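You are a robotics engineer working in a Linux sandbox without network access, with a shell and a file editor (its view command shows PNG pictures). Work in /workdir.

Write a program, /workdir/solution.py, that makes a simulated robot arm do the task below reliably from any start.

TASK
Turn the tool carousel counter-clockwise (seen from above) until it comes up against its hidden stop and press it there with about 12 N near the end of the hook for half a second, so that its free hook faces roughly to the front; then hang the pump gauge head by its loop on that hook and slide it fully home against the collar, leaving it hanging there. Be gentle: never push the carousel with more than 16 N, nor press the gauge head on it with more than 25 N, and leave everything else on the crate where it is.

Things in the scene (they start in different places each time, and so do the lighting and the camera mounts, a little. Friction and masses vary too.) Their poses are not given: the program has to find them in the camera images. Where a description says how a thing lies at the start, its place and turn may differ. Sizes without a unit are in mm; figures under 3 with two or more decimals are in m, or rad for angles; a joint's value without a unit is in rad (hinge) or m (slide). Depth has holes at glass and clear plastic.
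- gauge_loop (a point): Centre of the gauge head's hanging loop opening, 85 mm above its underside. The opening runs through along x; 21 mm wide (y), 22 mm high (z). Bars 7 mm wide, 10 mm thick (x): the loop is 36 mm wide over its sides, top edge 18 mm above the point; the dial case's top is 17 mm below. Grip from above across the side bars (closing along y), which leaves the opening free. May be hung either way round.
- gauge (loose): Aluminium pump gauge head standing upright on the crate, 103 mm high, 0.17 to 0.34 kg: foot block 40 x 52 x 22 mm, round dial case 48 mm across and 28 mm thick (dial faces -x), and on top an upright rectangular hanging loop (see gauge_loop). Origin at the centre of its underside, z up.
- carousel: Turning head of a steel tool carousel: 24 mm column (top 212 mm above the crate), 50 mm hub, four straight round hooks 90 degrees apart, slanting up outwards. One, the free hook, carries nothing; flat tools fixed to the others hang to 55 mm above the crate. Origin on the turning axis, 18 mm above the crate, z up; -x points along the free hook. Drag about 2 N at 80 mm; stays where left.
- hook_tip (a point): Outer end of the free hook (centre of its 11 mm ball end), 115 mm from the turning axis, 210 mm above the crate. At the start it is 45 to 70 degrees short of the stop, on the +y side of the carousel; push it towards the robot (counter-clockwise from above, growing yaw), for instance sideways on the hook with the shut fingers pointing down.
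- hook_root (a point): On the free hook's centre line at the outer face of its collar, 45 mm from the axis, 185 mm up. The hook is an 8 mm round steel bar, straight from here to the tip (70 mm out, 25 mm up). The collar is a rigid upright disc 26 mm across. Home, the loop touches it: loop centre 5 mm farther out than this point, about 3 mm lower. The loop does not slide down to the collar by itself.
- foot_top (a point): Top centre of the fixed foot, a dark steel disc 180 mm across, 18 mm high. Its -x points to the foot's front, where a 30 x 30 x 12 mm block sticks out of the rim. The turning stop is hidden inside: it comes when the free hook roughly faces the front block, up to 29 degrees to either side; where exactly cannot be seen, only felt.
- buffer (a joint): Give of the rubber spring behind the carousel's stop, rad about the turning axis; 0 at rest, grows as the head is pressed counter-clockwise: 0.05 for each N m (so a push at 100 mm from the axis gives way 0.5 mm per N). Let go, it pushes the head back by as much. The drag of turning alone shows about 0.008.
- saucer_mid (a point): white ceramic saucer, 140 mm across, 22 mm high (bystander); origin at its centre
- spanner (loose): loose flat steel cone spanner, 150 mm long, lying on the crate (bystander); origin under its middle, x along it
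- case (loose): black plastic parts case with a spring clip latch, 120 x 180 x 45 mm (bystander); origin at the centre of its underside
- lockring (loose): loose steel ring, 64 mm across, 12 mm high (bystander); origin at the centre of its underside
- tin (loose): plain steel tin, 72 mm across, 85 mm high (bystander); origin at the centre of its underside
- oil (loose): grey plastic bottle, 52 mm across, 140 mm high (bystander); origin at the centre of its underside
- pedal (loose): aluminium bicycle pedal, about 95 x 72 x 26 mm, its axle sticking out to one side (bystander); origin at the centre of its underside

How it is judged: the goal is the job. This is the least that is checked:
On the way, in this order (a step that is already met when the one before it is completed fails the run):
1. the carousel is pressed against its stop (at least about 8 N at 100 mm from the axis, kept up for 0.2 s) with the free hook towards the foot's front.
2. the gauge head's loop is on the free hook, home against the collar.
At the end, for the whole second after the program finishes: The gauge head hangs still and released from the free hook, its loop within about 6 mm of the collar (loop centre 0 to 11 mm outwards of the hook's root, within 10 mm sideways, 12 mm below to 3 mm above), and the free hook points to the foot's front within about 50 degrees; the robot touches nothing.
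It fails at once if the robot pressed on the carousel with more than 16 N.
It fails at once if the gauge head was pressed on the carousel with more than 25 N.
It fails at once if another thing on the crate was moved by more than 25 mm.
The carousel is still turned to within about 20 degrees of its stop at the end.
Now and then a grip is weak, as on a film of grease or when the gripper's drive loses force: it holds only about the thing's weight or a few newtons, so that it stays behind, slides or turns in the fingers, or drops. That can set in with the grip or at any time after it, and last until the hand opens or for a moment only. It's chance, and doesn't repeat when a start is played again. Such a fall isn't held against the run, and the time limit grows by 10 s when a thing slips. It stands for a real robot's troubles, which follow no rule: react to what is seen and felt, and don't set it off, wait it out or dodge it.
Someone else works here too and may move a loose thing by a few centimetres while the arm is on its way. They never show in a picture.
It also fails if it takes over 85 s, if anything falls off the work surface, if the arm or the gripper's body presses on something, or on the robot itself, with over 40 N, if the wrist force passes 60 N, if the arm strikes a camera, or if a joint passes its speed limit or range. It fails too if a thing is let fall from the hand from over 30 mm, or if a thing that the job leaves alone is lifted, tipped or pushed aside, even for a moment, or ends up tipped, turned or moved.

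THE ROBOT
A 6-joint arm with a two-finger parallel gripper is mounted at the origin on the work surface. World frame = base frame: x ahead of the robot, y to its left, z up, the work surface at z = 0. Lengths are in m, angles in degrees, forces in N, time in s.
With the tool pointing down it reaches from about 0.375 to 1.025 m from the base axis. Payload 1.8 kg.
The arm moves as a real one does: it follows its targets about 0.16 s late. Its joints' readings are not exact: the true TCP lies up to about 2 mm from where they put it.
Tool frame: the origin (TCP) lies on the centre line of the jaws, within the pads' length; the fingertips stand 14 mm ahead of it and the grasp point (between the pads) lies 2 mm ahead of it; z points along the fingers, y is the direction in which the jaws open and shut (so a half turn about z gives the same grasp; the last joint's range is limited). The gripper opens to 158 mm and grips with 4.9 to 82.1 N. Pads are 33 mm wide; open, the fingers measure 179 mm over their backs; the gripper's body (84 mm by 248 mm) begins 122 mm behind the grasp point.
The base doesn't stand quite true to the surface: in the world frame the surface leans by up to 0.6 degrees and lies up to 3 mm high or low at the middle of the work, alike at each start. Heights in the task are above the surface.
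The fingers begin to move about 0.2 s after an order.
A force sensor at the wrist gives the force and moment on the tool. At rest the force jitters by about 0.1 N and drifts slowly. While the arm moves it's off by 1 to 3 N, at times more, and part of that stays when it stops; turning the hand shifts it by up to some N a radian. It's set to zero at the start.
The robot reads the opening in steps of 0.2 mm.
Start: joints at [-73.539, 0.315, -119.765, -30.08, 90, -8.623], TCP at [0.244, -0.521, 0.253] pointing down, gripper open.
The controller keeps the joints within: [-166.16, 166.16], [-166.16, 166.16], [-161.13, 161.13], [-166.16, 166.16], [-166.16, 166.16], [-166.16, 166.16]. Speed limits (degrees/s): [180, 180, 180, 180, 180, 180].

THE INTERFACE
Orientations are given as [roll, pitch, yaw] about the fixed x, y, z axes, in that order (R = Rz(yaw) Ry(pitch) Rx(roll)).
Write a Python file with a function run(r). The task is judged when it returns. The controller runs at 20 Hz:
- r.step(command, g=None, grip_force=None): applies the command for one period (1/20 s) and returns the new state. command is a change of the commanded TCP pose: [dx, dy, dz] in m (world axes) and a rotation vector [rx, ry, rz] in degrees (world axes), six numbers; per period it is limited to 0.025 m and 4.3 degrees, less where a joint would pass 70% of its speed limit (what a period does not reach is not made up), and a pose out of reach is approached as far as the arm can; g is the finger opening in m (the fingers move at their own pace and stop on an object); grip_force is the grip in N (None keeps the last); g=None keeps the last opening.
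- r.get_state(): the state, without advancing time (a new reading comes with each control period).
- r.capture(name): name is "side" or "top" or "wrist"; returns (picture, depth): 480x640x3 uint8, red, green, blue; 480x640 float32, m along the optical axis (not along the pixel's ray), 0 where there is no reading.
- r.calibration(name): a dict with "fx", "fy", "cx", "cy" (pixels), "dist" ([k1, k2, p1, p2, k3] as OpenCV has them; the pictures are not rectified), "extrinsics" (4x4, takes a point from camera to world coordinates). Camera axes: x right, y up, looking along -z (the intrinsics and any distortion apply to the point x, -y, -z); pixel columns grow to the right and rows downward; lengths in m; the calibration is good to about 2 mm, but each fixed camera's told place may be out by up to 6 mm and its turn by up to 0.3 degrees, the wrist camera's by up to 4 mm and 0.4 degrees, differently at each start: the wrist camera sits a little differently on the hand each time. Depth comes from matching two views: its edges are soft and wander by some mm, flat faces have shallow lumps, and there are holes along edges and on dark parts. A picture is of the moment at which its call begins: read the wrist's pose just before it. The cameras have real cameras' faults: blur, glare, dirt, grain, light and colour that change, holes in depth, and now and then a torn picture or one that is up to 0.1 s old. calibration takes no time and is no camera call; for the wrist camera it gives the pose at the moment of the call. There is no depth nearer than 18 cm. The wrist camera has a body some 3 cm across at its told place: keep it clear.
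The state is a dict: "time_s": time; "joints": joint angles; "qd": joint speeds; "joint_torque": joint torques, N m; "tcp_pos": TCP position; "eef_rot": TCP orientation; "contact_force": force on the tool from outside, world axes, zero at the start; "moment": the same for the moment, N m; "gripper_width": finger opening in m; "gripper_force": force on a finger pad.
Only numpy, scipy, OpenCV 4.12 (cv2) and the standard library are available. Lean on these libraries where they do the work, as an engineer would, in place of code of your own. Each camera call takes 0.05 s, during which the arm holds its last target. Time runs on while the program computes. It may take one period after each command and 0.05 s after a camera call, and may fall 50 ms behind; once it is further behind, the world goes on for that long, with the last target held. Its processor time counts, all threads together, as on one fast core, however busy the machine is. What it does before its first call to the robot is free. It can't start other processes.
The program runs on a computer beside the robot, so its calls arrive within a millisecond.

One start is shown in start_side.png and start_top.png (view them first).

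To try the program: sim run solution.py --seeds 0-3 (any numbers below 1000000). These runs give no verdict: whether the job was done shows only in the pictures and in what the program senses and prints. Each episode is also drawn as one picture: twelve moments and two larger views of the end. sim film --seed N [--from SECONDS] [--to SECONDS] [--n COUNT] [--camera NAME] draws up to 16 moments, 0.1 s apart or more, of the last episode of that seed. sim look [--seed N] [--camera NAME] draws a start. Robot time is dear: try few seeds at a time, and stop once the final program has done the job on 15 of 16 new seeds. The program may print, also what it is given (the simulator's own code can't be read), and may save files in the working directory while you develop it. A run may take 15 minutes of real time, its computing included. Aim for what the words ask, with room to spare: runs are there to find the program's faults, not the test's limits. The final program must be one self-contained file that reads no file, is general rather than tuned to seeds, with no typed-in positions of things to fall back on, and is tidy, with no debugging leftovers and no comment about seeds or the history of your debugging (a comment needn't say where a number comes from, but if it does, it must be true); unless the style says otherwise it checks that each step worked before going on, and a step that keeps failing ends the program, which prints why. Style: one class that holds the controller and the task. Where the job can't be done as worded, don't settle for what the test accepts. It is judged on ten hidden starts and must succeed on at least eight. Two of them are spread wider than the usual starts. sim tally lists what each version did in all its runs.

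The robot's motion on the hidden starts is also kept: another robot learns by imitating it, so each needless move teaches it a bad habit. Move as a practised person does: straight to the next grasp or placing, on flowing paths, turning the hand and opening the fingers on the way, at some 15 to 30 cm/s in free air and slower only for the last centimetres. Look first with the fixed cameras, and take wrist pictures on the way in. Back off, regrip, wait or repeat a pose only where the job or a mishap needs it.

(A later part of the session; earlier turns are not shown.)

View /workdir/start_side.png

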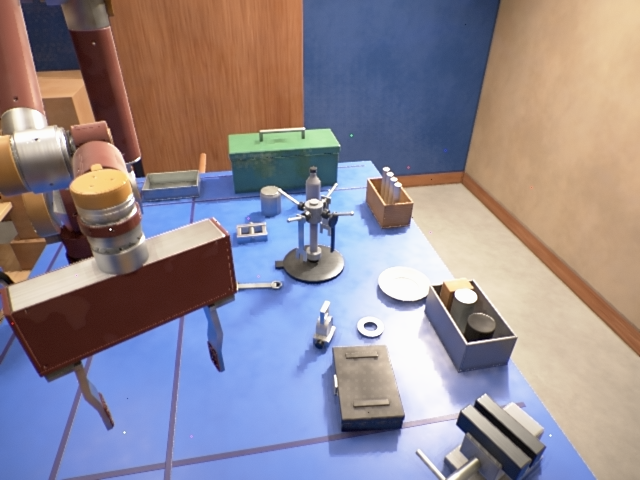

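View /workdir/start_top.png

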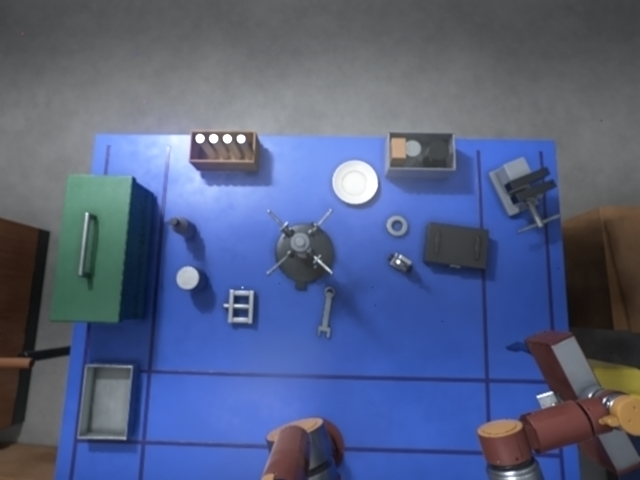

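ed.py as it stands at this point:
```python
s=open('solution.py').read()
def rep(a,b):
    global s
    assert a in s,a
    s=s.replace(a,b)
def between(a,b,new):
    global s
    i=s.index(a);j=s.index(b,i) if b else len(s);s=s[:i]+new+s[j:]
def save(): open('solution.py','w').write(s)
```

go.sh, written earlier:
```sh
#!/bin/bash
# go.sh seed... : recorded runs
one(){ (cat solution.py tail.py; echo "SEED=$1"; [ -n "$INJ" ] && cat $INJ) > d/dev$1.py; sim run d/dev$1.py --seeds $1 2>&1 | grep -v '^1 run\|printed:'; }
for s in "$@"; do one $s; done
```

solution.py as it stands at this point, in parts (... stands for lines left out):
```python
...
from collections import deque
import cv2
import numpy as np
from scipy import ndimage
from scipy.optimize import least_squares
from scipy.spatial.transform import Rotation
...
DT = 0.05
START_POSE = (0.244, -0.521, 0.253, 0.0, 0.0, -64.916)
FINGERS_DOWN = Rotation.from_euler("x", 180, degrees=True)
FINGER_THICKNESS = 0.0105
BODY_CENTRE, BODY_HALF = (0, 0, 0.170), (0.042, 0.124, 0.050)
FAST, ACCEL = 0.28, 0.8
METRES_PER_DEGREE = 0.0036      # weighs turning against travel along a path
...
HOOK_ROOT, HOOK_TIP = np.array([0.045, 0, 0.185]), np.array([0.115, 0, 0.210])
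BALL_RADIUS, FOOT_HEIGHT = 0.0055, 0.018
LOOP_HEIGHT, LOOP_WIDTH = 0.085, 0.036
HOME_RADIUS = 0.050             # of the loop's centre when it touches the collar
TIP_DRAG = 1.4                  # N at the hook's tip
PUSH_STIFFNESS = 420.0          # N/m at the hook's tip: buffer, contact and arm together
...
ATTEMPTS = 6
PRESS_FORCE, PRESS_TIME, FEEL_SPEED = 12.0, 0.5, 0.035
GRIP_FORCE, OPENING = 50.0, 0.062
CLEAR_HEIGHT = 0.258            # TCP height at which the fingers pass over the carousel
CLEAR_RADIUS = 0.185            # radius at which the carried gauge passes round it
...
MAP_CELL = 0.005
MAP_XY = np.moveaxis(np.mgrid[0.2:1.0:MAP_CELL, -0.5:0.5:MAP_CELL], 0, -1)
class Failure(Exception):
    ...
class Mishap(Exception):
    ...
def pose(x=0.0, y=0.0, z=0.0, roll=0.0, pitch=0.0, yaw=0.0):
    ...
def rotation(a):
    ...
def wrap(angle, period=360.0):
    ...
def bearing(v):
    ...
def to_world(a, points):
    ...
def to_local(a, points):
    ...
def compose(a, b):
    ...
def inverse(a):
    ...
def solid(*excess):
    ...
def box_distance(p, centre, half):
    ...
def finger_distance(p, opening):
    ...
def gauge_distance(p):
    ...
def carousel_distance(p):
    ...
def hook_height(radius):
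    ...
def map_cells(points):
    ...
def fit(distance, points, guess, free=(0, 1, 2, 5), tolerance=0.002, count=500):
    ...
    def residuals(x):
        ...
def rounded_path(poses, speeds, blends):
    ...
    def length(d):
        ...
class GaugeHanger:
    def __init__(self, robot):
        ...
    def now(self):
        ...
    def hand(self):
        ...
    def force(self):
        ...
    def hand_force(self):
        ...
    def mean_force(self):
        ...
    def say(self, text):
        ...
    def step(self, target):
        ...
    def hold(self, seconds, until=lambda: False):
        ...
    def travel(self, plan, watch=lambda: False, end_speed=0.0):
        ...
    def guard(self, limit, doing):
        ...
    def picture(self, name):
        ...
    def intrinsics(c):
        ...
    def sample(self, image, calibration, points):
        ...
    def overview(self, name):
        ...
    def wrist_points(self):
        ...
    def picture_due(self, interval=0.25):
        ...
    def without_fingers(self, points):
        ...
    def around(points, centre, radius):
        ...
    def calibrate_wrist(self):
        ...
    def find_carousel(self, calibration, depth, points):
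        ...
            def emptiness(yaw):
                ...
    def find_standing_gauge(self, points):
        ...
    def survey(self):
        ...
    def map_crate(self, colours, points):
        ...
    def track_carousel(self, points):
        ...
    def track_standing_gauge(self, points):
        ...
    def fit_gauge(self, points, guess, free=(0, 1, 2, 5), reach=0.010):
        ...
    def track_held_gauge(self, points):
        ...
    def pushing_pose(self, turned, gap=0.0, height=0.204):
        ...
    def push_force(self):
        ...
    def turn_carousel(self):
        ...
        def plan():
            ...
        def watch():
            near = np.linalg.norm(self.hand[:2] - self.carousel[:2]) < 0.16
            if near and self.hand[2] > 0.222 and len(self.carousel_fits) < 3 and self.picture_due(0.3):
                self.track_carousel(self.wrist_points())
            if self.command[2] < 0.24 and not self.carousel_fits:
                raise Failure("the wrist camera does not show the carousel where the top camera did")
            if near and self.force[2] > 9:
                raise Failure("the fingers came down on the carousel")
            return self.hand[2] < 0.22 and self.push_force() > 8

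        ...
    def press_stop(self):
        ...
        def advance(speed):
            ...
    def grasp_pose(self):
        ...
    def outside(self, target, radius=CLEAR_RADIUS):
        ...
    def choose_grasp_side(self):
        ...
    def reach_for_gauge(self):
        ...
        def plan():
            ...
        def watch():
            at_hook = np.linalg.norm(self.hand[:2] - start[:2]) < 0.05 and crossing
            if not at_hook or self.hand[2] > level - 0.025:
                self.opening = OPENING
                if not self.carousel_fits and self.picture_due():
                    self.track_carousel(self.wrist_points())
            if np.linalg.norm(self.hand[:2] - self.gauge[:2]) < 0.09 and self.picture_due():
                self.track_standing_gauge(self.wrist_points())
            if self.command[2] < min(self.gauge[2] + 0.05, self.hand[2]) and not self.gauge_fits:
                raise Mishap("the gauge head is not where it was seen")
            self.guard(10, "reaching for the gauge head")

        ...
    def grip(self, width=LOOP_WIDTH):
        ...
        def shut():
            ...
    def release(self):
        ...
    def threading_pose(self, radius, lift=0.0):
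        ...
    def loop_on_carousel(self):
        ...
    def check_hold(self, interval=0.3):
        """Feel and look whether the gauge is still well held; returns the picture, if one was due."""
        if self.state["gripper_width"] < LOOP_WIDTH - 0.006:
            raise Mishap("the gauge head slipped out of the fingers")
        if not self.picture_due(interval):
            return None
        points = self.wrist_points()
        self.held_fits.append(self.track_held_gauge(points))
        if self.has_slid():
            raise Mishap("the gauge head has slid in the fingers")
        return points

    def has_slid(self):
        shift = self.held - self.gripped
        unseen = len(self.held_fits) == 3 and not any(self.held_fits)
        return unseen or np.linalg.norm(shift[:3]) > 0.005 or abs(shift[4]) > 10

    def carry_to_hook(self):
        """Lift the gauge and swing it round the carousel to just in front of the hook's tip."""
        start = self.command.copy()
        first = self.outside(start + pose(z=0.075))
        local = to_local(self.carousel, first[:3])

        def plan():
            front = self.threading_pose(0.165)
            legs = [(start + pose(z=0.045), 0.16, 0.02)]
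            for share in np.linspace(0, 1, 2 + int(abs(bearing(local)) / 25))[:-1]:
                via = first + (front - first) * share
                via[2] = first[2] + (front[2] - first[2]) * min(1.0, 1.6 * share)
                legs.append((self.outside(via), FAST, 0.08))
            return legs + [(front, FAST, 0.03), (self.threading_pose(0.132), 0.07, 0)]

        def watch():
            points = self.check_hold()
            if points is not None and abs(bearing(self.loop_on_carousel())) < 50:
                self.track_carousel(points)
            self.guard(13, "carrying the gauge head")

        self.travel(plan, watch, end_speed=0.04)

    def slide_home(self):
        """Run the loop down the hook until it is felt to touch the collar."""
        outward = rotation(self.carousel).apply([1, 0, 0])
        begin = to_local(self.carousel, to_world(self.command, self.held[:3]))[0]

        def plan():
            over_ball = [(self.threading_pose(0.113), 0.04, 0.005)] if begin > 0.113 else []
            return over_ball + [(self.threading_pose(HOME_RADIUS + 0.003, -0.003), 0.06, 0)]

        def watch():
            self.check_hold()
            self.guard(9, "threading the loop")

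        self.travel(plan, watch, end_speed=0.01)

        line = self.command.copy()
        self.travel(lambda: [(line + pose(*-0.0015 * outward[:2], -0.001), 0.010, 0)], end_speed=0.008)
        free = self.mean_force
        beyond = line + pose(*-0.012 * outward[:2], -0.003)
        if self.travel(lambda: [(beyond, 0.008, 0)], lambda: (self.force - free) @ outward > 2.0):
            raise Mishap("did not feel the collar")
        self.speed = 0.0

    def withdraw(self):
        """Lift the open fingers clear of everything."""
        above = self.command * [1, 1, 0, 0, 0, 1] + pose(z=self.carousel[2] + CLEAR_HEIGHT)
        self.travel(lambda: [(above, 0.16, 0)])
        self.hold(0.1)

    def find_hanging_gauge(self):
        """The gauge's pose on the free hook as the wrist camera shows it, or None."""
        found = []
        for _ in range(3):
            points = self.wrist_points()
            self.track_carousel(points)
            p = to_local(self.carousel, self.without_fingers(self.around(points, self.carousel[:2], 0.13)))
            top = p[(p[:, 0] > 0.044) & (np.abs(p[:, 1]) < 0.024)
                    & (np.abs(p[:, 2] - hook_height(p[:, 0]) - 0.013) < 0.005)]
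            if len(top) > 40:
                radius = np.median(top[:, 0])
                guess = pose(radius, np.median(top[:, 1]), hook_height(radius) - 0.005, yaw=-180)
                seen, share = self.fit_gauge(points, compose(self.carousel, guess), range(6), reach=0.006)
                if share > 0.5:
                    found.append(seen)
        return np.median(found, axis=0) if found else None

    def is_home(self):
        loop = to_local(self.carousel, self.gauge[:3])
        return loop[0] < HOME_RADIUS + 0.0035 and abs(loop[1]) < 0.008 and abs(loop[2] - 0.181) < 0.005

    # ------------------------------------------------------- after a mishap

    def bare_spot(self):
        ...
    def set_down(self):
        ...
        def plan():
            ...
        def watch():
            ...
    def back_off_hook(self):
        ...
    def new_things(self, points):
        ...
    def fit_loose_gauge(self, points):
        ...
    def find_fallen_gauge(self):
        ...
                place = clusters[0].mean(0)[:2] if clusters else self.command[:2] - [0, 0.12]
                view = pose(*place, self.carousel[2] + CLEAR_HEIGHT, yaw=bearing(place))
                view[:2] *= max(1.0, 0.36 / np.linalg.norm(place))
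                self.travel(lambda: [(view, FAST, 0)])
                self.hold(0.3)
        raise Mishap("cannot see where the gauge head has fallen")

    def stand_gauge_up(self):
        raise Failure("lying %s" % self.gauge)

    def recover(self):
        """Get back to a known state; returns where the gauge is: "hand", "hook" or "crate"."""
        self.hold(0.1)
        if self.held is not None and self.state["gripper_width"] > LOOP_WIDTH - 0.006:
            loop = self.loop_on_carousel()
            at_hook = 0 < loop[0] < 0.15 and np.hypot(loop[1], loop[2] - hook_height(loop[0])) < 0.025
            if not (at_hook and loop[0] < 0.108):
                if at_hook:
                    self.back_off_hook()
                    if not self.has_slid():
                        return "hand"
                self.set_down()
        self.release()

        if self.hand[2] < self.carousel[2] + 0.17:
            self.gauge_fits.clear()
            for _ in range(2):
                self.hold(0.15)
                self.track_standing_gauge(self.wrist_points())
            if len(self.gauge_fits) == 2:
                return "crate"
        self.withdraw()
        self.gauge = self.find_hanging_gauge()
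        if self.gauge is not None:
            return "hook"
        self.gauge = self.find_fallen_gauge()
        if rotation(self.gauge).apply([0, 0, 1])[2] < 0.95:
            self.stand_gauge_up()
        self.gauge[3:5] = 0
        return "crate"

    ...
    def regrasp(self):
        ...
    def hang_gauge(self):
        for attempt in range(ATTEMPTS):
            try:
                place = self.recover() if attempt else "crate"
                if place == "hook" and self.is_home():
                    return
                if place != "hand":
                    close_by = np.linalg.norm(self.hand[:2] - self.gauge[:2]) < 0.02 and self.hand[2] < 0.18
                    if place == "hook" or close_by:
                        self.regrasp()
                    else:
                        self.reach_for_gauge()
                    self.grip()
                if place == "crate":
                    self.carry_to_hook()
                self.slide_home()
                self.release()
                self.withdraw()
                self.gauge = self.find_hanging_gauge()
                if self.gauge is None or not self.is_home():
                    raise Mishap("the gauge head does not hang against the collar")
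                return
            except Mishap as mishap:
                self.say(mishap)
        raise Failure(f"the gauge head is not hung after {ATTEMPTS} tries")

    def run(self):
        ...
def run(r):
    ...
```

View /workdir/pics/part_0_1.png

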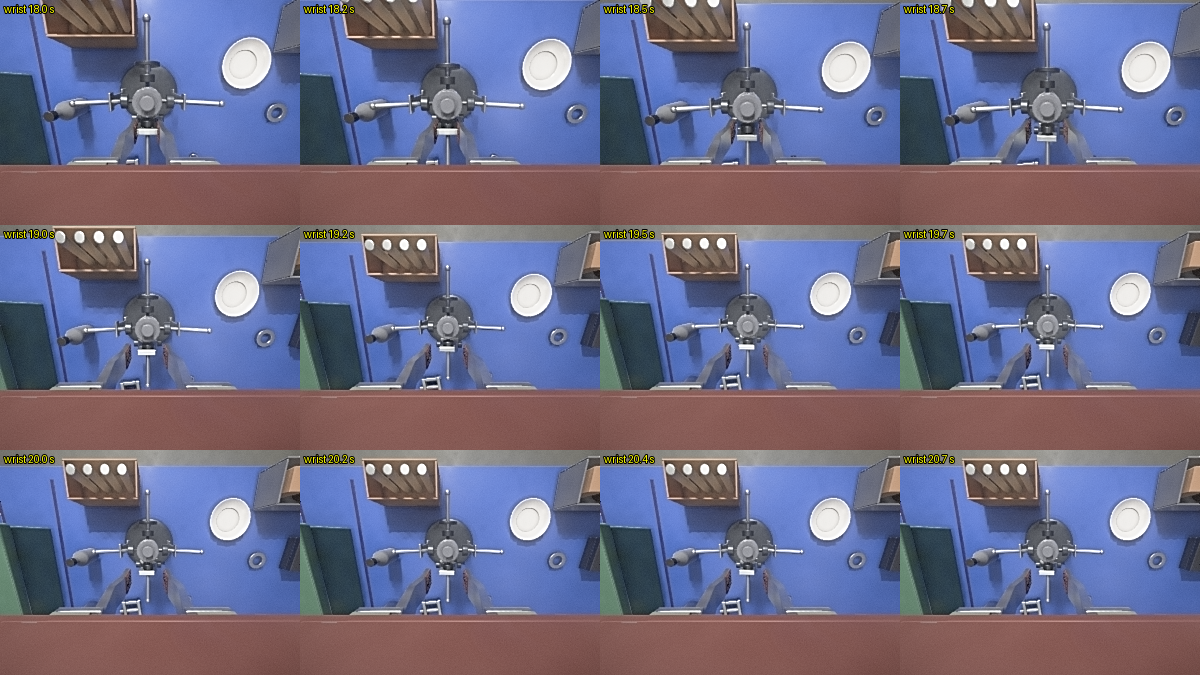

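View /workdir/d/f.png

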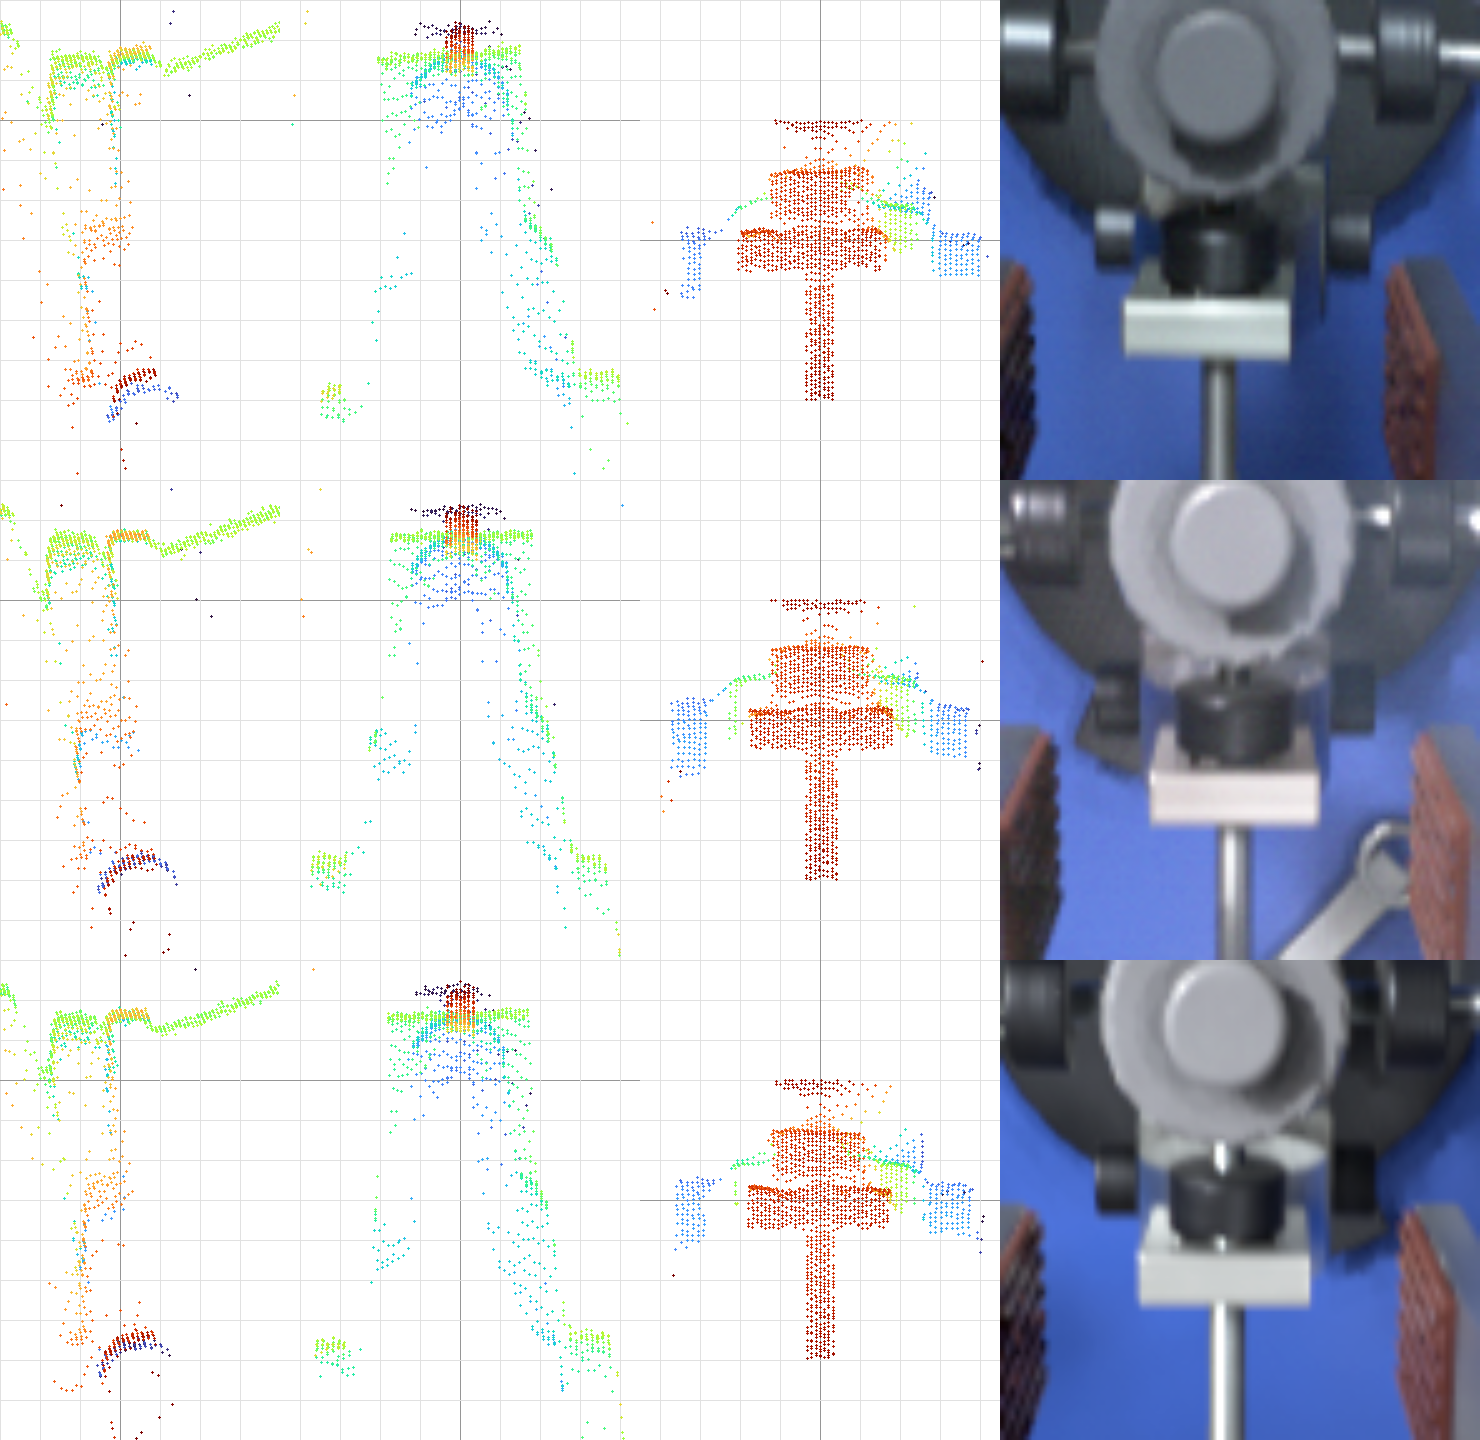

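```bash
cd /workdir; cat > inj_still.py <<'E'
_r=GaugeHanger.run
def _r2(s):
    _r(s);n=len(FITS)
    for i in range(14): s.find_hanging_gauge()
    A=np.array([np.r_[f[0],compose(inverse(f[7]),f[2])] for f in FITS[n:] if 'hang' in f[1]])
    np.set_printoptions(precision=1,suppress=True,linewidth=300)
    print('t',A[[0,-1],0]);print('r',A[:,1]*1000);print('z',A[:,3]*1000-180);print('roll',A[:,4]);print('pitch',A[:,5])
GaugeHanger.run=_r2
E
INJ=inj_still.py ./go.sh 1 9
```

```text
seed 1: ran (20.25 s, 0.2 s of it while the program computed)
  peaks (forces smoothed over 0.04 s; joint_speed as a share of its limit): {'wrist_N': 11.74, 'joint_speed': 0.49}
      8.6 s: pressed the stop with 11.2 N after turning 57 degrees
     16.7 s: done: the loop hangs 2.3 mm from the collar
    t [16.7 18.8]
    r [49.5 51.5 50.  49.6 51.1 52.  49.9 50.  51.7 50.3 49.1 50.2 50.9 50.3 50.  50.5 50.4 50.4 50.5 50.5 50.3 50.4 50.4 50.5 50.3 50.4 50.6 50.2 50.6 50.7 50.4 50.5 50.3 50.3 50.2 50.  50.6 50.5 50.5 50.5 50.5 50.6]
    z [1.1 0.5 0.9 1.2 0.6 0.6 1.  1.  0.6 0.6 1.1 0.9 0.5 1.  0.9 0.7 0.7 0.9 1.  0.9 0.9 1.  0.8 0.8 0.8 0.9 0.8 0.9 0.9 0.9 0.8 0.9 0.9 0.9 0.7 0.7 0.9 0.9 0.8 0.8 1.  0.9]
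    roll [-1.9 -1.4 -0.4 -1.1 -1.  -1.2 -1.  -1.4 -1.9 -1.3 -1.8 -1.1 -1.6 -1.1 -1.3 -0.9 -1.5 -1.5 -1.4 -1.4 -1.7 -1.7 -1.5 -1.7 -1.2 -1.4 -1.4 -1.5 -1.1 -1.  -1.4 -1.5 -1.1 -1.4 -1.5 -1.1 -1.3 -1.4 -1.4 -1.2 -1.2 -1.3]
    pitch [ 0.9 -0.6  2.6  4.8  3.9  3.6  5.3  4.1  1.7  2.5  3.2  1.8  2.3  3.2  3.5  2.6  2.8  3.2  2.7  2.3  2.9  3.   2.7  3.2  3.2  2.8  2.5  3.2  2.9  2.4  2.8  2.8  3.1  2.7  3.2  3.2  2.7  3.1  3.   2.6  2.9  2.8]
    maxF turn_=5.9 advan=13.5 reach=5.9 grip=3.3 carry=7.6 slide=3.6 relea=6.4 withd=3.3 pad 11.6 elbow -143 rmin 0.456 car [0.69, 0.17, 180.09] stop 180.5 loop [52.3, -0.6, 180.5]
seed 9: ran (20.16 s, 0.21 s of it while the program computed)
  peaks (forces smoothed over 0.04 s; joint_speed as a share of its limit): {'wrist_N': 11.61, 'joint_speed': 0.54}; upsets: ['gauge was moved 22 mm at 10.4 s']
      8.8 s: pressed the stop with 11.5 N after turning 69 degrees
     16.6 s: done: the loop hangs 1.9 mm from the collar
    t [16.6 18.7]
    r [49.3 51.  49.6 48.7 50.  51.5 50.2 49.3 50.3 50.5 49.3 50.2 50.6 50.1 50.4 50.2 50.2 50.2 50.2 50.6 50.2 50.2 50.4 51.  50.3 50.2 50.5 50.2 50.  50.  50.4 50.1 50.1 50.1 50.5 50.4 50.5 50.5 50.3 50.4 50.4 50.3]
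    z [1.1 0.7 0.8 1.  0.7 0.5 0.7 0.9 0.5 0.5 0.8 0.8 0.8 0.7 0.7 0.6 0.7 0.7 0.8 0.7 0.6 0.6 0.8 0.8 0.7 0.7 0.8 0.7 0.6 0.7 0.7 0.7 0.6 0.9 0.7 0.6 0.7 0.8 0.7 0.8 0.8 0.7]
    roll [-0.  -0.   0.4  0.3  0.4  0.1  0.3  0.3  0.2  0.4  0.7  1.   0.6  1.   0.4  0.5  0.1  0.3  0.6  0.5  0.   0.5  0.5  0.3  0.7  0.3  0.6  0.8 -0.2  0.7  0.5  0.3  0.6  0.3  0.6  0.7  0.4  0.   0.5  0.4  1.   0.5]
    pitch [2.4 0.1 2.2 3.5 2.9 1.7 3.8 4.5 3.7 2.9 4.1 3.  2.6 3.2 3.3 3.  3.3 3.4 2.9 2.5 3.1 3.2 3.1 2.6 3.1 3.2 3.1 3.2 3.5 3.5 3.  3.2 3.1 3.3 3.1 3.1 3.1 2.8 3.  2.7 2.6 2.9]
    maxF turn_=5.5 advan=12.2 reach=5.8 grip=3.6 carry=8.4 slide=4.7 relea=4.3 withd=2.5 pad 11.5 elbow -141 rmin 0.413 car [0.56, 0.08, 207.37] stop 207.6 loop [52.0, 0.2, 180.4]
```

```bash
cd /workdir; python3 - <<'E'
from ed import *
rep('''            raise Mishap("did not feel the collar")
        self.speed = 0.0
''','''            raise Mishap("did not feel the collar")
        # Take back what the arm has yet to do: let go under load, the gauge would be set swinging.
        lead = (self.command - self.hand)[:3] @ outward
        self.step(self.command + pose(*np.clip(0.0008 - lead, 0, 0.004) * outward))
        self.speed = 0.0
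''')
rep("@ outward > 2.0","@ outward > 1.6")
rep("-0.012 * outward[:2], -0.003","-0.012 * outward[:2], -0.002")
between("    def find_hanging_gauge","    def is_home",'''    def see_hanging_gauge(self):
        """The gauge's pose on the free hook in one wrist picture, or None."""
        points = self.without_fingers(self.around(self.wrist_points(), self.carousel[:2], 0.15))
        self.track_carousel(points)
        p = to_local(self.carousel, points)
        top = p[(p[:, 0] > 0.044) & (np.abs(p[:, 1]) < 0.024)
                & (np.abs(p[:, 2] - hook_height(p[:, 0]) - 0.0125) < 0.005)]
        if np.sum(np.abs(top[:, 1]) > 0.008) < 25:
            return None
        radius = np.median(top[:, 0])
        guess = compose(self.carousel, pose(radius, np.median(top[:, 1]), hook_height(radius) - 0.006, 0, 3, -180))
        seen, share = self.fit_gauge(points[carousel_distance(p) > 0.0015], guess, range(6), reach=0.006)
        return seen if share > 0.5 else None

    def find_hanging_gauge(self):
        """Watch the gauge on the free hook until it is still; its pose, or None if it is not there."""
        recent, missed, deadline = deque(maxlen=12), 0, self.now + 5
        while self.now < deadline and missed < 3:
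            seen = self.see_hanging_gauge()
            missed = missed + 1 if seen is None else 0
            if seen is not None:
                recent.append(seen)
                spread = np.std(recent, axis=0)
                if len(recent) == recent.maxlen and spread[:3].max() < 0.0003 and spread[3:].max() < 0.42:
                    break
        return np.median(recent, axis=0) if len(recent) > 2 else None

''')
rep('''        if not self.picture_due(interval):''','''        if self.grip_is_weak():
            raise Mishap("the grip has gone weak")
        if not self.picture_due(interval):''')
rep("    def has_slid(self):",'''    def grip_is_weak(self):
        return self.state["gripper_force"] < 0.35 * GRIP_FORCE

    def has_slid(self):''')
rep("""        first = self.outside(start + pose(z=0.075))
""","""        rise = max(self.gauge[2] + 0.075 - start[2], 0.001)
        first = self.outside(start + pose(z=rise))
""")
rep("(start + pose(z=0.045), 0.16, 0.02)","(start + pose(z=0.6 * rise), 0.16, 0.02)")
rep('''                    self.back_off_hook()
                    if not self.has_slid():
                        return "hand"
''','''                    self.back_off_hook()
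                self.held_fits.append(self.track_held_gauge(self.wrist_points()))
                if not (self.has_slid() or self.grip_is_weak()):
                    return "tip" if at_hook else "hand"
''')
rep('''            points = self.wrist_points()
            self.track_carousel(points)
            self.held_fits.append(self.track_held_gauge(points))
''','''            self.track_carousel(self.wrist_points())
''')
rep('''returns where the gauge is: "hand", "hook" or "crate"."""''','''returns where the gauge is then.

        That is standing on the "crate", in the "hand", held before the hook's "tip", or on the "hook".
        """''')
rep('if place != "hand":','if place in ("crate", "hook"):');rep('if place == "crate":','if place in ("crate", "hand"):')
between("    def stand_gauge_up","    def recover",'''    def stand_gauge_up(self):
        up = rotation(self.gauge).apply([0, 0, 1])
        on_face = abs(rotation(self.gauge).apply([0, 1, 0])[2]) < 0.6
        print('lying',self.gauge,on_face)
        radial = bearing(self.gauge)
        grasp = pose(*to_world(self.gauge, [0, 0, 0.0225])[:2], self.carousel[2] + 0.017,
                     yaw=radial + wrap(bearing(up) - radial, 180))
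        self.travel(lambda: [(grasp+pose(z=.1), FAST, 0.04), (grasp+pose(z=.03), .15, 0), (grasp, 0.05, 0)])
        self.grip_force=4.9
        self.grip(LOOP_WIDTH if on_face else .01)
        self.travel(lambda: [(grasp+pose(*(-.04*up[:2]),.11), .08, 0)])
        self.hold(1);self.wrist_points();print(self.state['gripper_width'],self.state['gripper_force'])
        raise Failure("x")

''')
save()
E
cat > inj_drop.py <<'E'
T0=[]
def INJECT(m,ph,g,f):
    if ph=='carry_to_hook' and m.hand[2]>.19 and not T0: T0.append(m.now)
    if T0 and m.now<T0[0]+.3: return .040,f
    return g,f
E
INJ=inj_still.py ./go.sh 9 12; INJ=inj_drop.py ./go.sh 1 7 10 3
```

```text
seed 9: ran (27.74 s, 0.39 s of it while the program computed)
  peaks (forces smoothed over 0.04 s; joint_speed as a share of its limit): {'wrist_N': 11.55, 'joint_speed': 0.52}; upsets: ['gauge was moved 22 mm at 10.5 s']
      8.8 s: pressed the stop with 11.5 N after turning 69 degrees
     17.6 s: done: the loop hangs 1.2 mm from the collar
    t [17.7 26.1]
    r [51.2 51.3 51.4 51.5 51.  51.  51.  51.6 51.2 51.4 50.9 51.1 51.  51.2 51.1 51.1 51.1 51.  51.1 51.3 51.3 50.9 50.8 51.1 51.1 51.1 50.9 51.3 51.3 51.  51.4 51.  51.6 51.2 51.3 51.3 51.3 51.1 51.  50.9 51.2 51.2 51.4 51.2 51.2 51.3 51.6 51.2 51.1 50.9 51.4 50.9 51.2 51.2 51.3 51.4 51.5 51.5 51.3
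     51.1 51.3 51.  51.4 51.2 51.2 51.2 51.2 51.3 51.1 51.2 51.1 51.6 51.5 51.1 51.4 51.1 51.1 51.4 51.  51.2 51.2 51.2 51.2 51.3 51.3 51.3 51.4 51.5 51.2 51.1 51.5 51.5 51.2 51.2 51.2 51.7 51.1 51.  51.1 51.1 51.1 51.4 51.3 51.3 51.4 51.3 51.1 51.2 51.  51.2 51.3 51.1 51.2 51.  51.1 51.2 51.4 50.7
     51.  51.  51.5 51.1 51.4 51.2 51.3 51.1 51.2 50.9 51.3 51.  51.3 51.1 51.2 51.4 51.3 50.9 51.  51.4 51.4 51.  51.3 51.  51.5 51.2 51.  51.  51.  51.4 51.1 50.9 51.1 51.1 51.3 51.  51.2 51.6 51.2 51.1 50.9 51.2 51.3 51.2 51.5 51.2 51.3 51.4 51.4 50.9 51.1]
    z [0.9 0.8 0.8 0.9 0.7 0.6 0.8 0.8 0.8 0.8 0.7 1.  0.9 0.8 0.9 0.7 0.8 0.7 0.9 0.9 0.7 0.6 0.7 0.8 0.9 0.9 0.9 0.9 0.8 0.7 0.9 0.9 0.8 0.9 0.8 0.8 0.7 0.6 0.9 0.9 0.8 0.8 0.9 0.9 0.8 0.9 0.9 1.  0.9 0.8 0.9 0.9 0.8 0.9 0.8 0.7 0.7 0.8 0.9 0.9 0.6 0.8 0.7 0.8 0.8 0.9 0.8 0.8 0.9 0.6 0.8 0.8 1.  0.9
     0.8 0.9 0.7 0.9 0.8 0.9 0.7 0.7 0.8 0.9 0.8 0.9 0.7 0.8 0.8 0.9 0.9 0.8 0.9 0.7 0.9 0.8 0.8 0.7 0.6 0.9 0.8 0.7 0.9 0.7 0.8 0.8 0.7 0.8 0.8 0.9 0.8 0.8 0.8 0.8 0.8 0.9 0.8 0.7 0.8 0.8 0.7 0.9 0.9 0.9 0.8 0.8 0.8 0.7 0.8 0.8 0.7 0.8 0.9 0.7 0.9 0.8 0.7 0.8 0.8 0.7 0.8 0.8 0.9 0.8 0.9 0.8 0.8 0.9
     1.  0.8 0.8 0.8 0.8 0.8 0.9 0.9 0.7 0.7 0.9 0.8 0.8 1.  0.7 0.9 1.  0.8 0.9 0.9 0.9]
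    roll [-0.4 -0.  -0.5 -0.   0.1 -0.2  0.1 -0.   0.  -0.5 -0.4 -0.4 -0.2 -0.4 -0.2 -0.1 -0.  -0.1 -0.2 -0.1  0.1  0.4  0.  -0.5 -0.4 -0.4 -0.3 -0.1 -0.1 -0.1 -0.5 -0.2  0.2 -0.2 -0.1 -0.3 -0.2 -0.3  0.1 -0.1 -0.4 -0.2 -0.2  0.1 -0.4 -0.2 -0.4  0.1 -0.1 -0.1 -0.2 -0.3  0.1 -0.3 -0.  -0.  -0.5 -0.4 -0.1
     -0.   0.1 -0.3 -0.4 -0.1 -0.4 -0.1 -0.1 -0.3 -0.3 -0.1 -0.2  0.  -0.2 -0.1 -0.2 -0.3 -0.7 -0.1 -0.3 -0.4 -0.1 -0.3 -0.1 -0.1  0.1 -0.1 -0.2 -0.4 -0.  -0.2 -0.2 -0.   0.1  0.1 -0.2 -0.5  0.2 -0.2  0.3 -0.3  0.4 -0.  -0.1 -0.2 -0.5 -0.3 -0.6 -0.4 -0.5 -0.1 -0.5 -0.2 -0.4 -0.2 -0.4 -0.1 -0.3 -0.1
     -0.2  0.5 -0.4 -0.1  0.  -0.3 -0.4  0.4 -0.1 -0.1 -0.3 -0.2 -0.2 -0.5 -0.3  0.  -0.2 -0.4 -0.1 -0.2 -0.   0.2 -0.6 -0.  -0.1 -0.4  0.  -0.2 -0.1 -0.2 -0.  -0.1 -0.4 -0.2 -0.1 -0.1 -0.  -0.1 -0.  -0.3 -0.5  0.  -0.4  0.4 -0.3 -0.  -0.2 -0.  -0.2 -0.2 -0.1]
    pitch [2.1 1.5 1.9 1.8 1.8 1.9 1.9 1.6 2.  1.7 2.1 1.8 1.9 1.8 2.  2.1 2.1 2.3 2.  1.8 1.7 2.2 2.  1.8 1.8 1.8 1.9 1.8 1.9 2.  1.7 2.1 1.5 1.7 1.7 1.8 1.8 1.9 2.5 1.7 1.9 2.  1.6 1.8 1.7 1.9 1.6 1.8 2.  2.1 1.8 1.8 1.8 1.9 1.9 1.6 1.8 1.6 2.  1.9 1.8 2.  1.7 1.8 1.8 1.8 1.5 1.7 2.1 2.  1.9 1.6 1.7 2.3
     1.5 2.  1.7 1.9 1.8 1.5 1.8 1.7 1.7 1.8 1.6 2.  1.7 1.7 1.8 2.1 1.6 1.5 1.7 1.9 2.  1.3 1.9 1.9 1.9 1.9 1.8 1.7 1.8 1.7 1.6 1.7 1.9 1.3 2.4 2.  1.9 1.9 1.9 1.9 1.7 1.7 1.7 2.1 1.9 2.2 1.9 1.6 1.6 1.8 1.8 1.7 1.9 2.1 1.5 2.3 2.  1.9 2.2 1.8 2.  1.6 1.7 1.8 1.6 1.8 1.8 1.8 1.6 1.9 1.8 1.9 1.9 1.7
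     2.  2.1 2.1 1.7 1.7 1.9 2.1 1.8 1.8 1.7 1.7 1.8 1.6 1.8 1.6 1.8 1.8 1.4 2.  1.8 2.1]
    maxF turn_=5.6 advan=12.1 reach=6.3 grip=3.5 carry=8.4 slide=4.8 relea=4.8 withd=3.1 pad 11.5 elbow -141 rmin 0.413 car [0.56, 0.08, 207.34] stop 207.6 loop [51.3, 0.3, 180.8]
seed 12: ran (37.03 s, 0.42 s of it while the program computed)
  peaks (forces smoothed over 0.04 s; joint_speed as a share of its limit): {'wrist_N': 11.71, 'joint_speed': 0.28}
      8.3 s: pressed the stop with 11.2 N after turning 50 degrees
     11.8 s: the grip has gone weak
     20.6 s: done: the loop hangs 1.7 mm from the collar
    t [20.6 35.3]
    r [51.8 51.4 51.8 51.5 51.6 51.7 51.7 51.7 51.1 51.4 51.6 51.4 51.4 51.7 51.3 51.5 51.7 51.4 51.7 51.5 51.6 51.7 51.2 51.3 51.8 51.2 51.7 51.5 51.6 51.5 51.6 51.5 51.8 51.7 51.3 51.3 51.4 51.3 51.2 51.6 51.6 51.7 51.4 51.1 51.4 51.9 51.6 51.5 51.5 51.8 51.6 51.7 51.6 51.7 51.5 51.9 51.5 51.4 51.5
     51.3 51.3 51.5 51.8 51.  51.9 51.5 51.6 51.4 51.9 51.8 51.6 51.8 51.3 51.5 51.5 51.6 51.5 51.4 51.6 51.3 51.5 51.6 51.3 51.6 51.5 51.5 51.4 51.7 51.2 51.5 51.3 51.4 51.2 51.4 51.3 51.5 51.4 51.7 51.5 51.5 51.6 51.8 51.6 51.5 51.8 51.7 51.3 51.7 51.5 51.6 51.5 51.4 51.5 51.4 51.  51.4 51.6 51.4
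     51.5 51.5 51.6 51.3 51.5 51.3 51.7 51.6 51.4 51.8 51.6 51.6 51.6 51.9 51.4 51.7 51.8 51.3 51.6 51.6 51.5 51.3 51.5 51.7 51.8 51.5 51.4 51.7 51.8 51.7 51.3 51.5 51.6 51.4 51.8 51.5 51.7 51.5 51.4 51.8 51.6 51.8 51.4 51.3 51.4 51.7 51.6 51.5 51.5 51.7 51.2 51.5 51.4 51.4 51.6 51.5 51.1 51.6 51.3
     51.4 51.5 51.8 51.6 51.3 51.5 51.6 51.6 51.6 51.6 51.6 51.6 51.5 51.5 51.7 51.5 51.6 51.7 51.2 51.4 51.4 51.6 51.4 51.6 51.7 51.7 51.6 51.8 51.  51.5 51.6 51.6 51.6 51.3 51.5 51.7 51.5 51.5 51.2 51.3 51.4 51.5 51.6 51.6 51.1 51.3 51.5 51.5 51.7 51.5 51.7 51.8 51.3 51.8 51.6 51.5 51.4 51.4 51.4
     51.5 51.8 51.5 51.8 51.7 51.8 51.4 51.7 51.8 51.6 51.8 51.3 51.7 51.6 51.7 51.5 51.3 51.4 51.6 51.3 51.6 51.8 51.4 51.5 51.7 51.5 51.3 51.7 51.6 51.7 51.6 51.4 51.3 51.6 51.5 51.5 51.2 51.6 51.5 51.7 51.7 51.7 51.8 51.8 51.4 51.5 51.4 51.3 51.6 51.3 51.4 51.7 51.2 51.4 51.6 51.6 51.5 51.6 51.6]
    z [0.9 0.8 0.7 0.6 0.7 0.7 0.7 0.8 0.7 0.8 0.8 0.7 0.7 0.8 0.6 0.6 0.8 0.8 0.8 0.6 0.7 0.7 0.7 0.8 0.9 0.6 0.7 0.6 0.8 0.8 0.7 0.8 0.8 0.8 0.8 0.8 0.7 0.6 0.6 0.7 0.5 0.5 0.8 0.7 0.7 0.6 0.8 0.7 0.7 0.7 0.7 0.6 0.7 0.7 0.7 0.7 0.7 0.8 0.6 0.8 0.6 0.7 0.7 0.7 0.7 0.7 0.7 0.7 0.7 0.9 0.7 0.7 0.7 0.6
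     0.6 0.8 0.9 0.7 0.8 0.8 0.7 0.9 0.7 0.9 0.6 0.7 0.8 0.7 0.6 0.8 0.8 0.7 0.7 0.8 0.7 0.7 0.7 0.6 0.7 0.6 0.7 0.7 0.8 0.7 0.8 0.6 0.7 0.7 0.8 0.7 0.7 0.7 0.7 0.5 0.7 0.7 0.7 0.5 0.8 0.7 0.7 0.7 0.8 0.6 0.6 0.8 0.6 0.8 0.7 0.5 0.6 0.7 0.7 0.6 0.8 0.7 0.7 0.8 0.7 0.8 0.6 0.7 0.8 0.8 0.6 0.6 0.7 0.7
     0.5 0.6 0.7 0.7 0.7 0.7 0.6 0.6 0.6 0.5 0.7 0.7 0.8 0.7 0.8 0.6 0.7 0.7 0.7 0.5 0.6 0.7 0.7 0.6 0.7 0.8 0.8 0.7 0.6 0.7 0.7 0.8 0.7 0.6 0.7 0.7 0.6 0.7 0.7 0.7 0.7 0.5 0.6 0.8 0.5 0.6 0.6 0.7 0.7 0.7 0.9 0.7 0.6 0.7 0.6 0.8 0.8 0.7 0.7 0.7 0.6 1.  0.6 0.6 0.8 0.7 0.8 0.6 0.8 0.7 0.7 0.7 0.7 0.7
     0.6 0.8 0.6 0.7 0.9 0.6 0.7 0.6 0.8 0.7 0.6 0.6 0.8 0.7 0.8 0.7 0.8 0.6 0.8 0.7 0.8 0.8 0.7 0.7 0.8 0.7 0.5 0.6 0.9 0.7 0.7 0.6 0.6 0.7 0.8 0.7 0.7 0.6 0.7 0.7 0.7 0.8 0.9 0.8 0.7 0.6 0.8 0.6 0.8 0.8 0.7 0.6 0.5 0.6 0.8 0.7 0.7 0.7 0.5 0.8 0.7 0.7 0.7 0.8 0.9 0.8 0.7 0.6 0.4 0.7 0.6 0.6 0.8]
    roll [-0.4 -0.3 -0.4 -0.2  0.3 -0.1 -0.7  0.3 -0.4 -0.2  0.1 -0.3 -0.7 -0.2 -0.4  0.   0.3 -0.1 -0.6 -0.2 -0.4 -0.5 -0.5 -0.6 -0.1 -0.1 -0.4 -0.  -0.2 -0.1  0.3  0.1 -0.2  0.  -0.2 -0.4 -0.3 -0.2 -0.4 -0.  -0.1  0.1 -0.6  0.  -0.2 -0.1 -0.4 -0.3  0.4 -0.2  0.4 -0.1 -0.2  0.  -0.3 -0.4 -0.6 -0.1  0.1
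     -0.4 -0.5 -0.  -0.5 -0.6 -0.2 -0.4 -0.7 -0.3  0.4  0.  -0.3 -0.3 -0.7 -0.3  0.4 -0.1 -0.2  0.  -0.7 -0.3 -0.1 -0.3 -0.4  0.  -0.3  0.4 -0.1  0.2  0.4 -0.7 -0.2 -0.1  0.   0.5  0.4 -0.2 -0.7  0.5 -0.2  0.1 -0.8 -0.5 -0.2  0.1  0.1  0.7 -0.2 -0.5 -0.8 -0.7 -0.2 -0.1 -0.3 -0.1 -0.2 -0.2 -0.8  0.1
     -0.2 -0.4 -0.3  0.4 -0.3  0.2  0.5 -0.4 -0.2  0.3 -0.4 -0.4 -0.2 -0.2 -0.4  0.4 -0.2 -0.1 -0.3 -0.3  0.1 -0.4  0.  -0.  -0.5 -0.4 -0.3 -0.6 -0.1 -0.5 -0.2 -0.7 -0.2 -0.6 -0.3  0.  -0.5 -0.1  0.   0.2 -0.3 -0.5 -0.1 -0.7 -0.5 -0.3 -0.4 -0.4 -0.4  0.5 -0.2 -0.1 -0.2 -0.1 -0.6 -0.9 -0.3 -0.6 -0.2
     -0.4 -0.  -0.3 -0.1 -0.6  0.2 -0.3  0.2 -0.2 -0.5 -0.3 -0.6 -0.4  0.4 -0.3  0.1  0.1 -0.4 -0.6 -0.1 -0.5 -0.3 -0.6 -0.3 -0.  -0.3 -0.1 -0.2  0.1 -0.3 -0.1 -0.5 -0.3 -0.7  0.2 -0.2  0.  -0.2 -0.2 -0.3 -0.2 -0.1  0.1  0.2 -0.2  0.2 -0.1 -0.3 -0.4 -0.6 -0.6  0.1 -0.  -0.6  0.3  0.4 -0.7 -0.4 -0.8
     -0.7 -0.5 -0.4 -0.  -0.3  0.1 -0.7 -0.6 -0.4 -0.5 -0.5  0.2  0.2  0.4 -0.2 -0.  -0.2  0.  -0.5 -0.3 -0.4 -0.4 -0.2 -0.1 -0.5 -0.2 -0.3 -0.4 -0.2 -0.4 -0.6  0.1 -0.2 -0.6 -0.2  0.2 -0.1  0.2 -0.3  0.4 -0.1  0.1  0.  -0.1 -0.1 -0.6 -0.9  0.1 -0.3 -0.3  0.3 -0.2 -0.5 -0.1  0.4 -0.3 -0.  -0.8 -0.1]
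    pitch [1.7 2.1 1.6 2.  1.5 1.5 1.8 1.7 1.9 1.7 1.6 1.8 1.8 1.8 1.9 2.1 1.5 2.1 1.9 1.8 1.7 1.7 1.9 2.1 1.5 2.2 1.6 1.4 1.6 1.8 1.6 1.7 1.7 1.5 2.  1.8 2.2 1.7 2.  1.7 1.8 1.6 1.6 1.8 2.1 1.5 2.  2.  1.5 1.5 2.  1.8 1.8 1.8 1.8 1.5 2.1 1.7 1.5 1.9 2.2 1.9 1.7 2.1 1.3 1.8 1.5 2.1 1.4 1.6 1.6 1.3 2.2 1.6
     1.8 1.6 1.7 1.7 1.7 2.1 1.6 1.6 1.8 1.9 1.8 1.6 1.9 1.3 1.6 1.8 2.  1.8 2.  2.1 2.1 1.7 1.5 1.5 1.7 1.8 1.9 1.6 1.7 1.9 1.8 1.7 2.1 1.7 1.7 1.6 1.7 1.9 1.9 1.9 2.4 1.8 1.5 1.8 1.9 2.1 1.6 2.  1.8 1.8 1.5 1.6 1.8 1.4 1.8 1.8 1.8 1.7 1.9 1.7 1.4 2.3 1.8 1.7 1.5 2.1 1.8 1.4 1.9 1.8 2.  1.7 1.4 1.5
     1.6 1.5 1.8 1.8 1.6 1.9 1.6 1.7 2.2 1.8 1.8 1.7 2.  2.  2.  1.8 1.4 1.9 1.7 1.5 1.8 2.1 2.1 2.  1.8 1.8 1.9 1.7 2.  1.6 1.8 1.7 1.4 1.8 1.8 1.9 1.6 1.8 1.6 1.8 1.5 1.9 1.7 1.6 1.6 1.8 1.9 1.7 1.9 1.8 1.8 1.6 1.4 1.7 1.9 1.7 1.6 2.2 1.8 1.8 1.8 1.6 1.9 1.7 1.5 1.6 1.6 1.5 1.7 1.9 1.7 1.7 1.9 2.2
     1.9 1.8 1.8 1.5 1.8 1.7 1.6 2.1 1.4 1.4 2.1 1.7 2.  1.9 1.9 1.6 1.7 1.6 1.6 2.  1.8 1.4 1.6 1.6 1.4 1.8 1.7 1.6 1.8 2.  1.8 1.8 1.5 1.8 1.7 1.6 2.1 1.8 1.6 1.5 2.1 1.5 1.6 1.5 1.6 2.1 1.8 1.6 1.7 1.5 2.  2.  1.9 1.9 1.6 1.6 1.7 1.7 1.9 1.7 1.9 2.1 1.9 2.1 1.9 1.7 1.9 1.9 1.6 1.7 1.9 1.7 1.5]
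    maxF turn_=6.7 advan=12.1 reach=5.8 grip=3.4 carry=8.7 recov=1.6 set_d=1.4 relea=4.1 regra=0.6 slide=4.8 withd=2.7 pad 11.6 elbow -135 rmin 0.436 car [0.62, 0.22, 154.19] stop 155.9 loop [51.7, -0.4, 180.7]
seed 1: ran (21.21 s, 0.36 s of it while the program computed)
  peaks (forces smoothed over 0.04 s; joint_speed as a share of its limit): {'wrist_N': 11.79, 'joint_speed': 0.49}
      8.6 s: pressed the stop with 11.2 N after turning 56 degrees
     13.2 s: the grip has gone weak
    lying [5.48374622e-01 2.02403936e-02 2.13566834e-02 9.50254270e+01
     5.39987404e-01 1.84945404e+01] False
    0.010024 4.898009821772575
     19.9 s: stopped: x
    maxF turn_=6.0 advan=13.7 reach=5.6 grip=3.5 carry=7.3 recov=6.7 set_d=2.1 relea=3.6 withd=2.9 stand=3.5 pad 11.7 elbow -143 rmin 0.456 car [0.69, 0.17, 180.17] stop 180.3 loop [146.4, 149.8, 19.8]
seed 7: stopped at 16.23 s: the force at the wrist passed 60 N (16.23 s, 0.33 s of it while the program computed)
  peaks (forces smoothed over 0.04 s; joint_speed as a share of its limit): {'wrist_N': 60.57, 'joint_speed': 0.6}
      8.3 s: pressed the stop with 12.0 N after turning 52 degrees
     12.5 s: the grip has gone weak
    lying [ 4.50688078e-01  1.60554199e-01  2.18216283e-02 -9.87324775e+01
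      1.72662484e+01  4.04559980e+01] False
    maxF turn_=5.4 advan=12.9 reach=5.6 grip=63.6 carry=7.6 recov=4.5 set_d=2.0 relea=3.1 withd=4.2 stand=58.3 pad 12.1 elbow -145 rmin 0.43 car [0.63, 0.12, 195.58] stop 197.0 loop [164.6, -85.1, 20.3]
seed 10: ran (21.45 s, 0.4 s of it while the program computed)
  peaks (forces smoothed over 0.04 s; joint_speed as a share of its limit): {'wrist_N': 12.05, 'joint_speed': 0.39}
      8.7 s: pressed the stop with 11.9 N after turning 60 degrees
     12.8 s: the grip has gone weak
    lying [ 4.32888828e-01 -1.43332366e-01  2.26941689e-02  9.49553648e+01
     -8.99626186e-02  3.52772479e+02] False
    0.010024 4.899940341711044
     20.1 s: stopped: x
    maxF turn_=5.2 advan=12.2 reach=5.0 grip=2.6 carry=8.3 recov=3.6 set_d=2.0 relea=3.3 withd=4.3 stand=4.4 pad 12.0 elbow -147 rmin 0.433 car [0.61, 0.08, 195.87] stop 196.8 loop [231.0, 170.3, 20.6]
seed 3: ran (43.08 s, 1.93 s of it while the program computed)
  peaks (forces smoothed over 0.04 s; joint_speed as a share of its limit): {'wrist_N': 11.88, 'joint_speed': 0.58}; upsets: ['gauge was moved 25 mm at 9.8 s']
      8.8 s: pressed the stop with 11.3 N after turning 68 degrees
     13.3 s: the grip has gone weak
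    lying [ 2.45395060e-01  6.45744739e-02  1.37585895e-02 -1.77382126e+02
      8.30063886e+01 -5.96468076e+01] True
     20.8 s: the fingers closed to 1 mm, not on the loop
    lying [ 2.46517851e-01  6.52110106e-02  1.27871318e-02 -1.73327893e+02
      8.22935042e+01 -5.56711199e+01] True
     26.0 s: the fingers closed to 1 mm, not on the loop
    lying [ 2.45619103e-01  6.47377896e-02  1.26230458e-02 -1.71174068e+02
      8.19111312e+01  3.06397212e+02] True
     31.3 s: the fingers closed to 1 mm, not on the loop
    lying [ 2.45500838e-01  6.47299224e-02  1.29367054e-02 -1.76795860e+02
      8.23266334e+01 -5.89223064e+01] True
     36.5 s: the fingers closed to 1 mm, not on the loop
    lying [ 2.44918277e-01  6.43209210e-02  1.27293339e-02  1.78288709e+02
      8.22807829e+01 -6.26560326e+01] True
     41.8 s: the fingers closed to 1 mm, not on the loop
     41.8 s: stopped: the gauge head is not hung after 6 tries
    maxF turn_=5.9 advan=12.9 reach=4.5 grip=1.7 carry=6.2 recov=4.5 set_d=2.3 relea=4.0 withd=4.0 find_=3.7 stand=4.3 pad 11.8 elbow -161 rmin 0.266 car [0.53, 0.12, 203.96] stop 205.1 loop [288.2, -62.7, 10.0]
```

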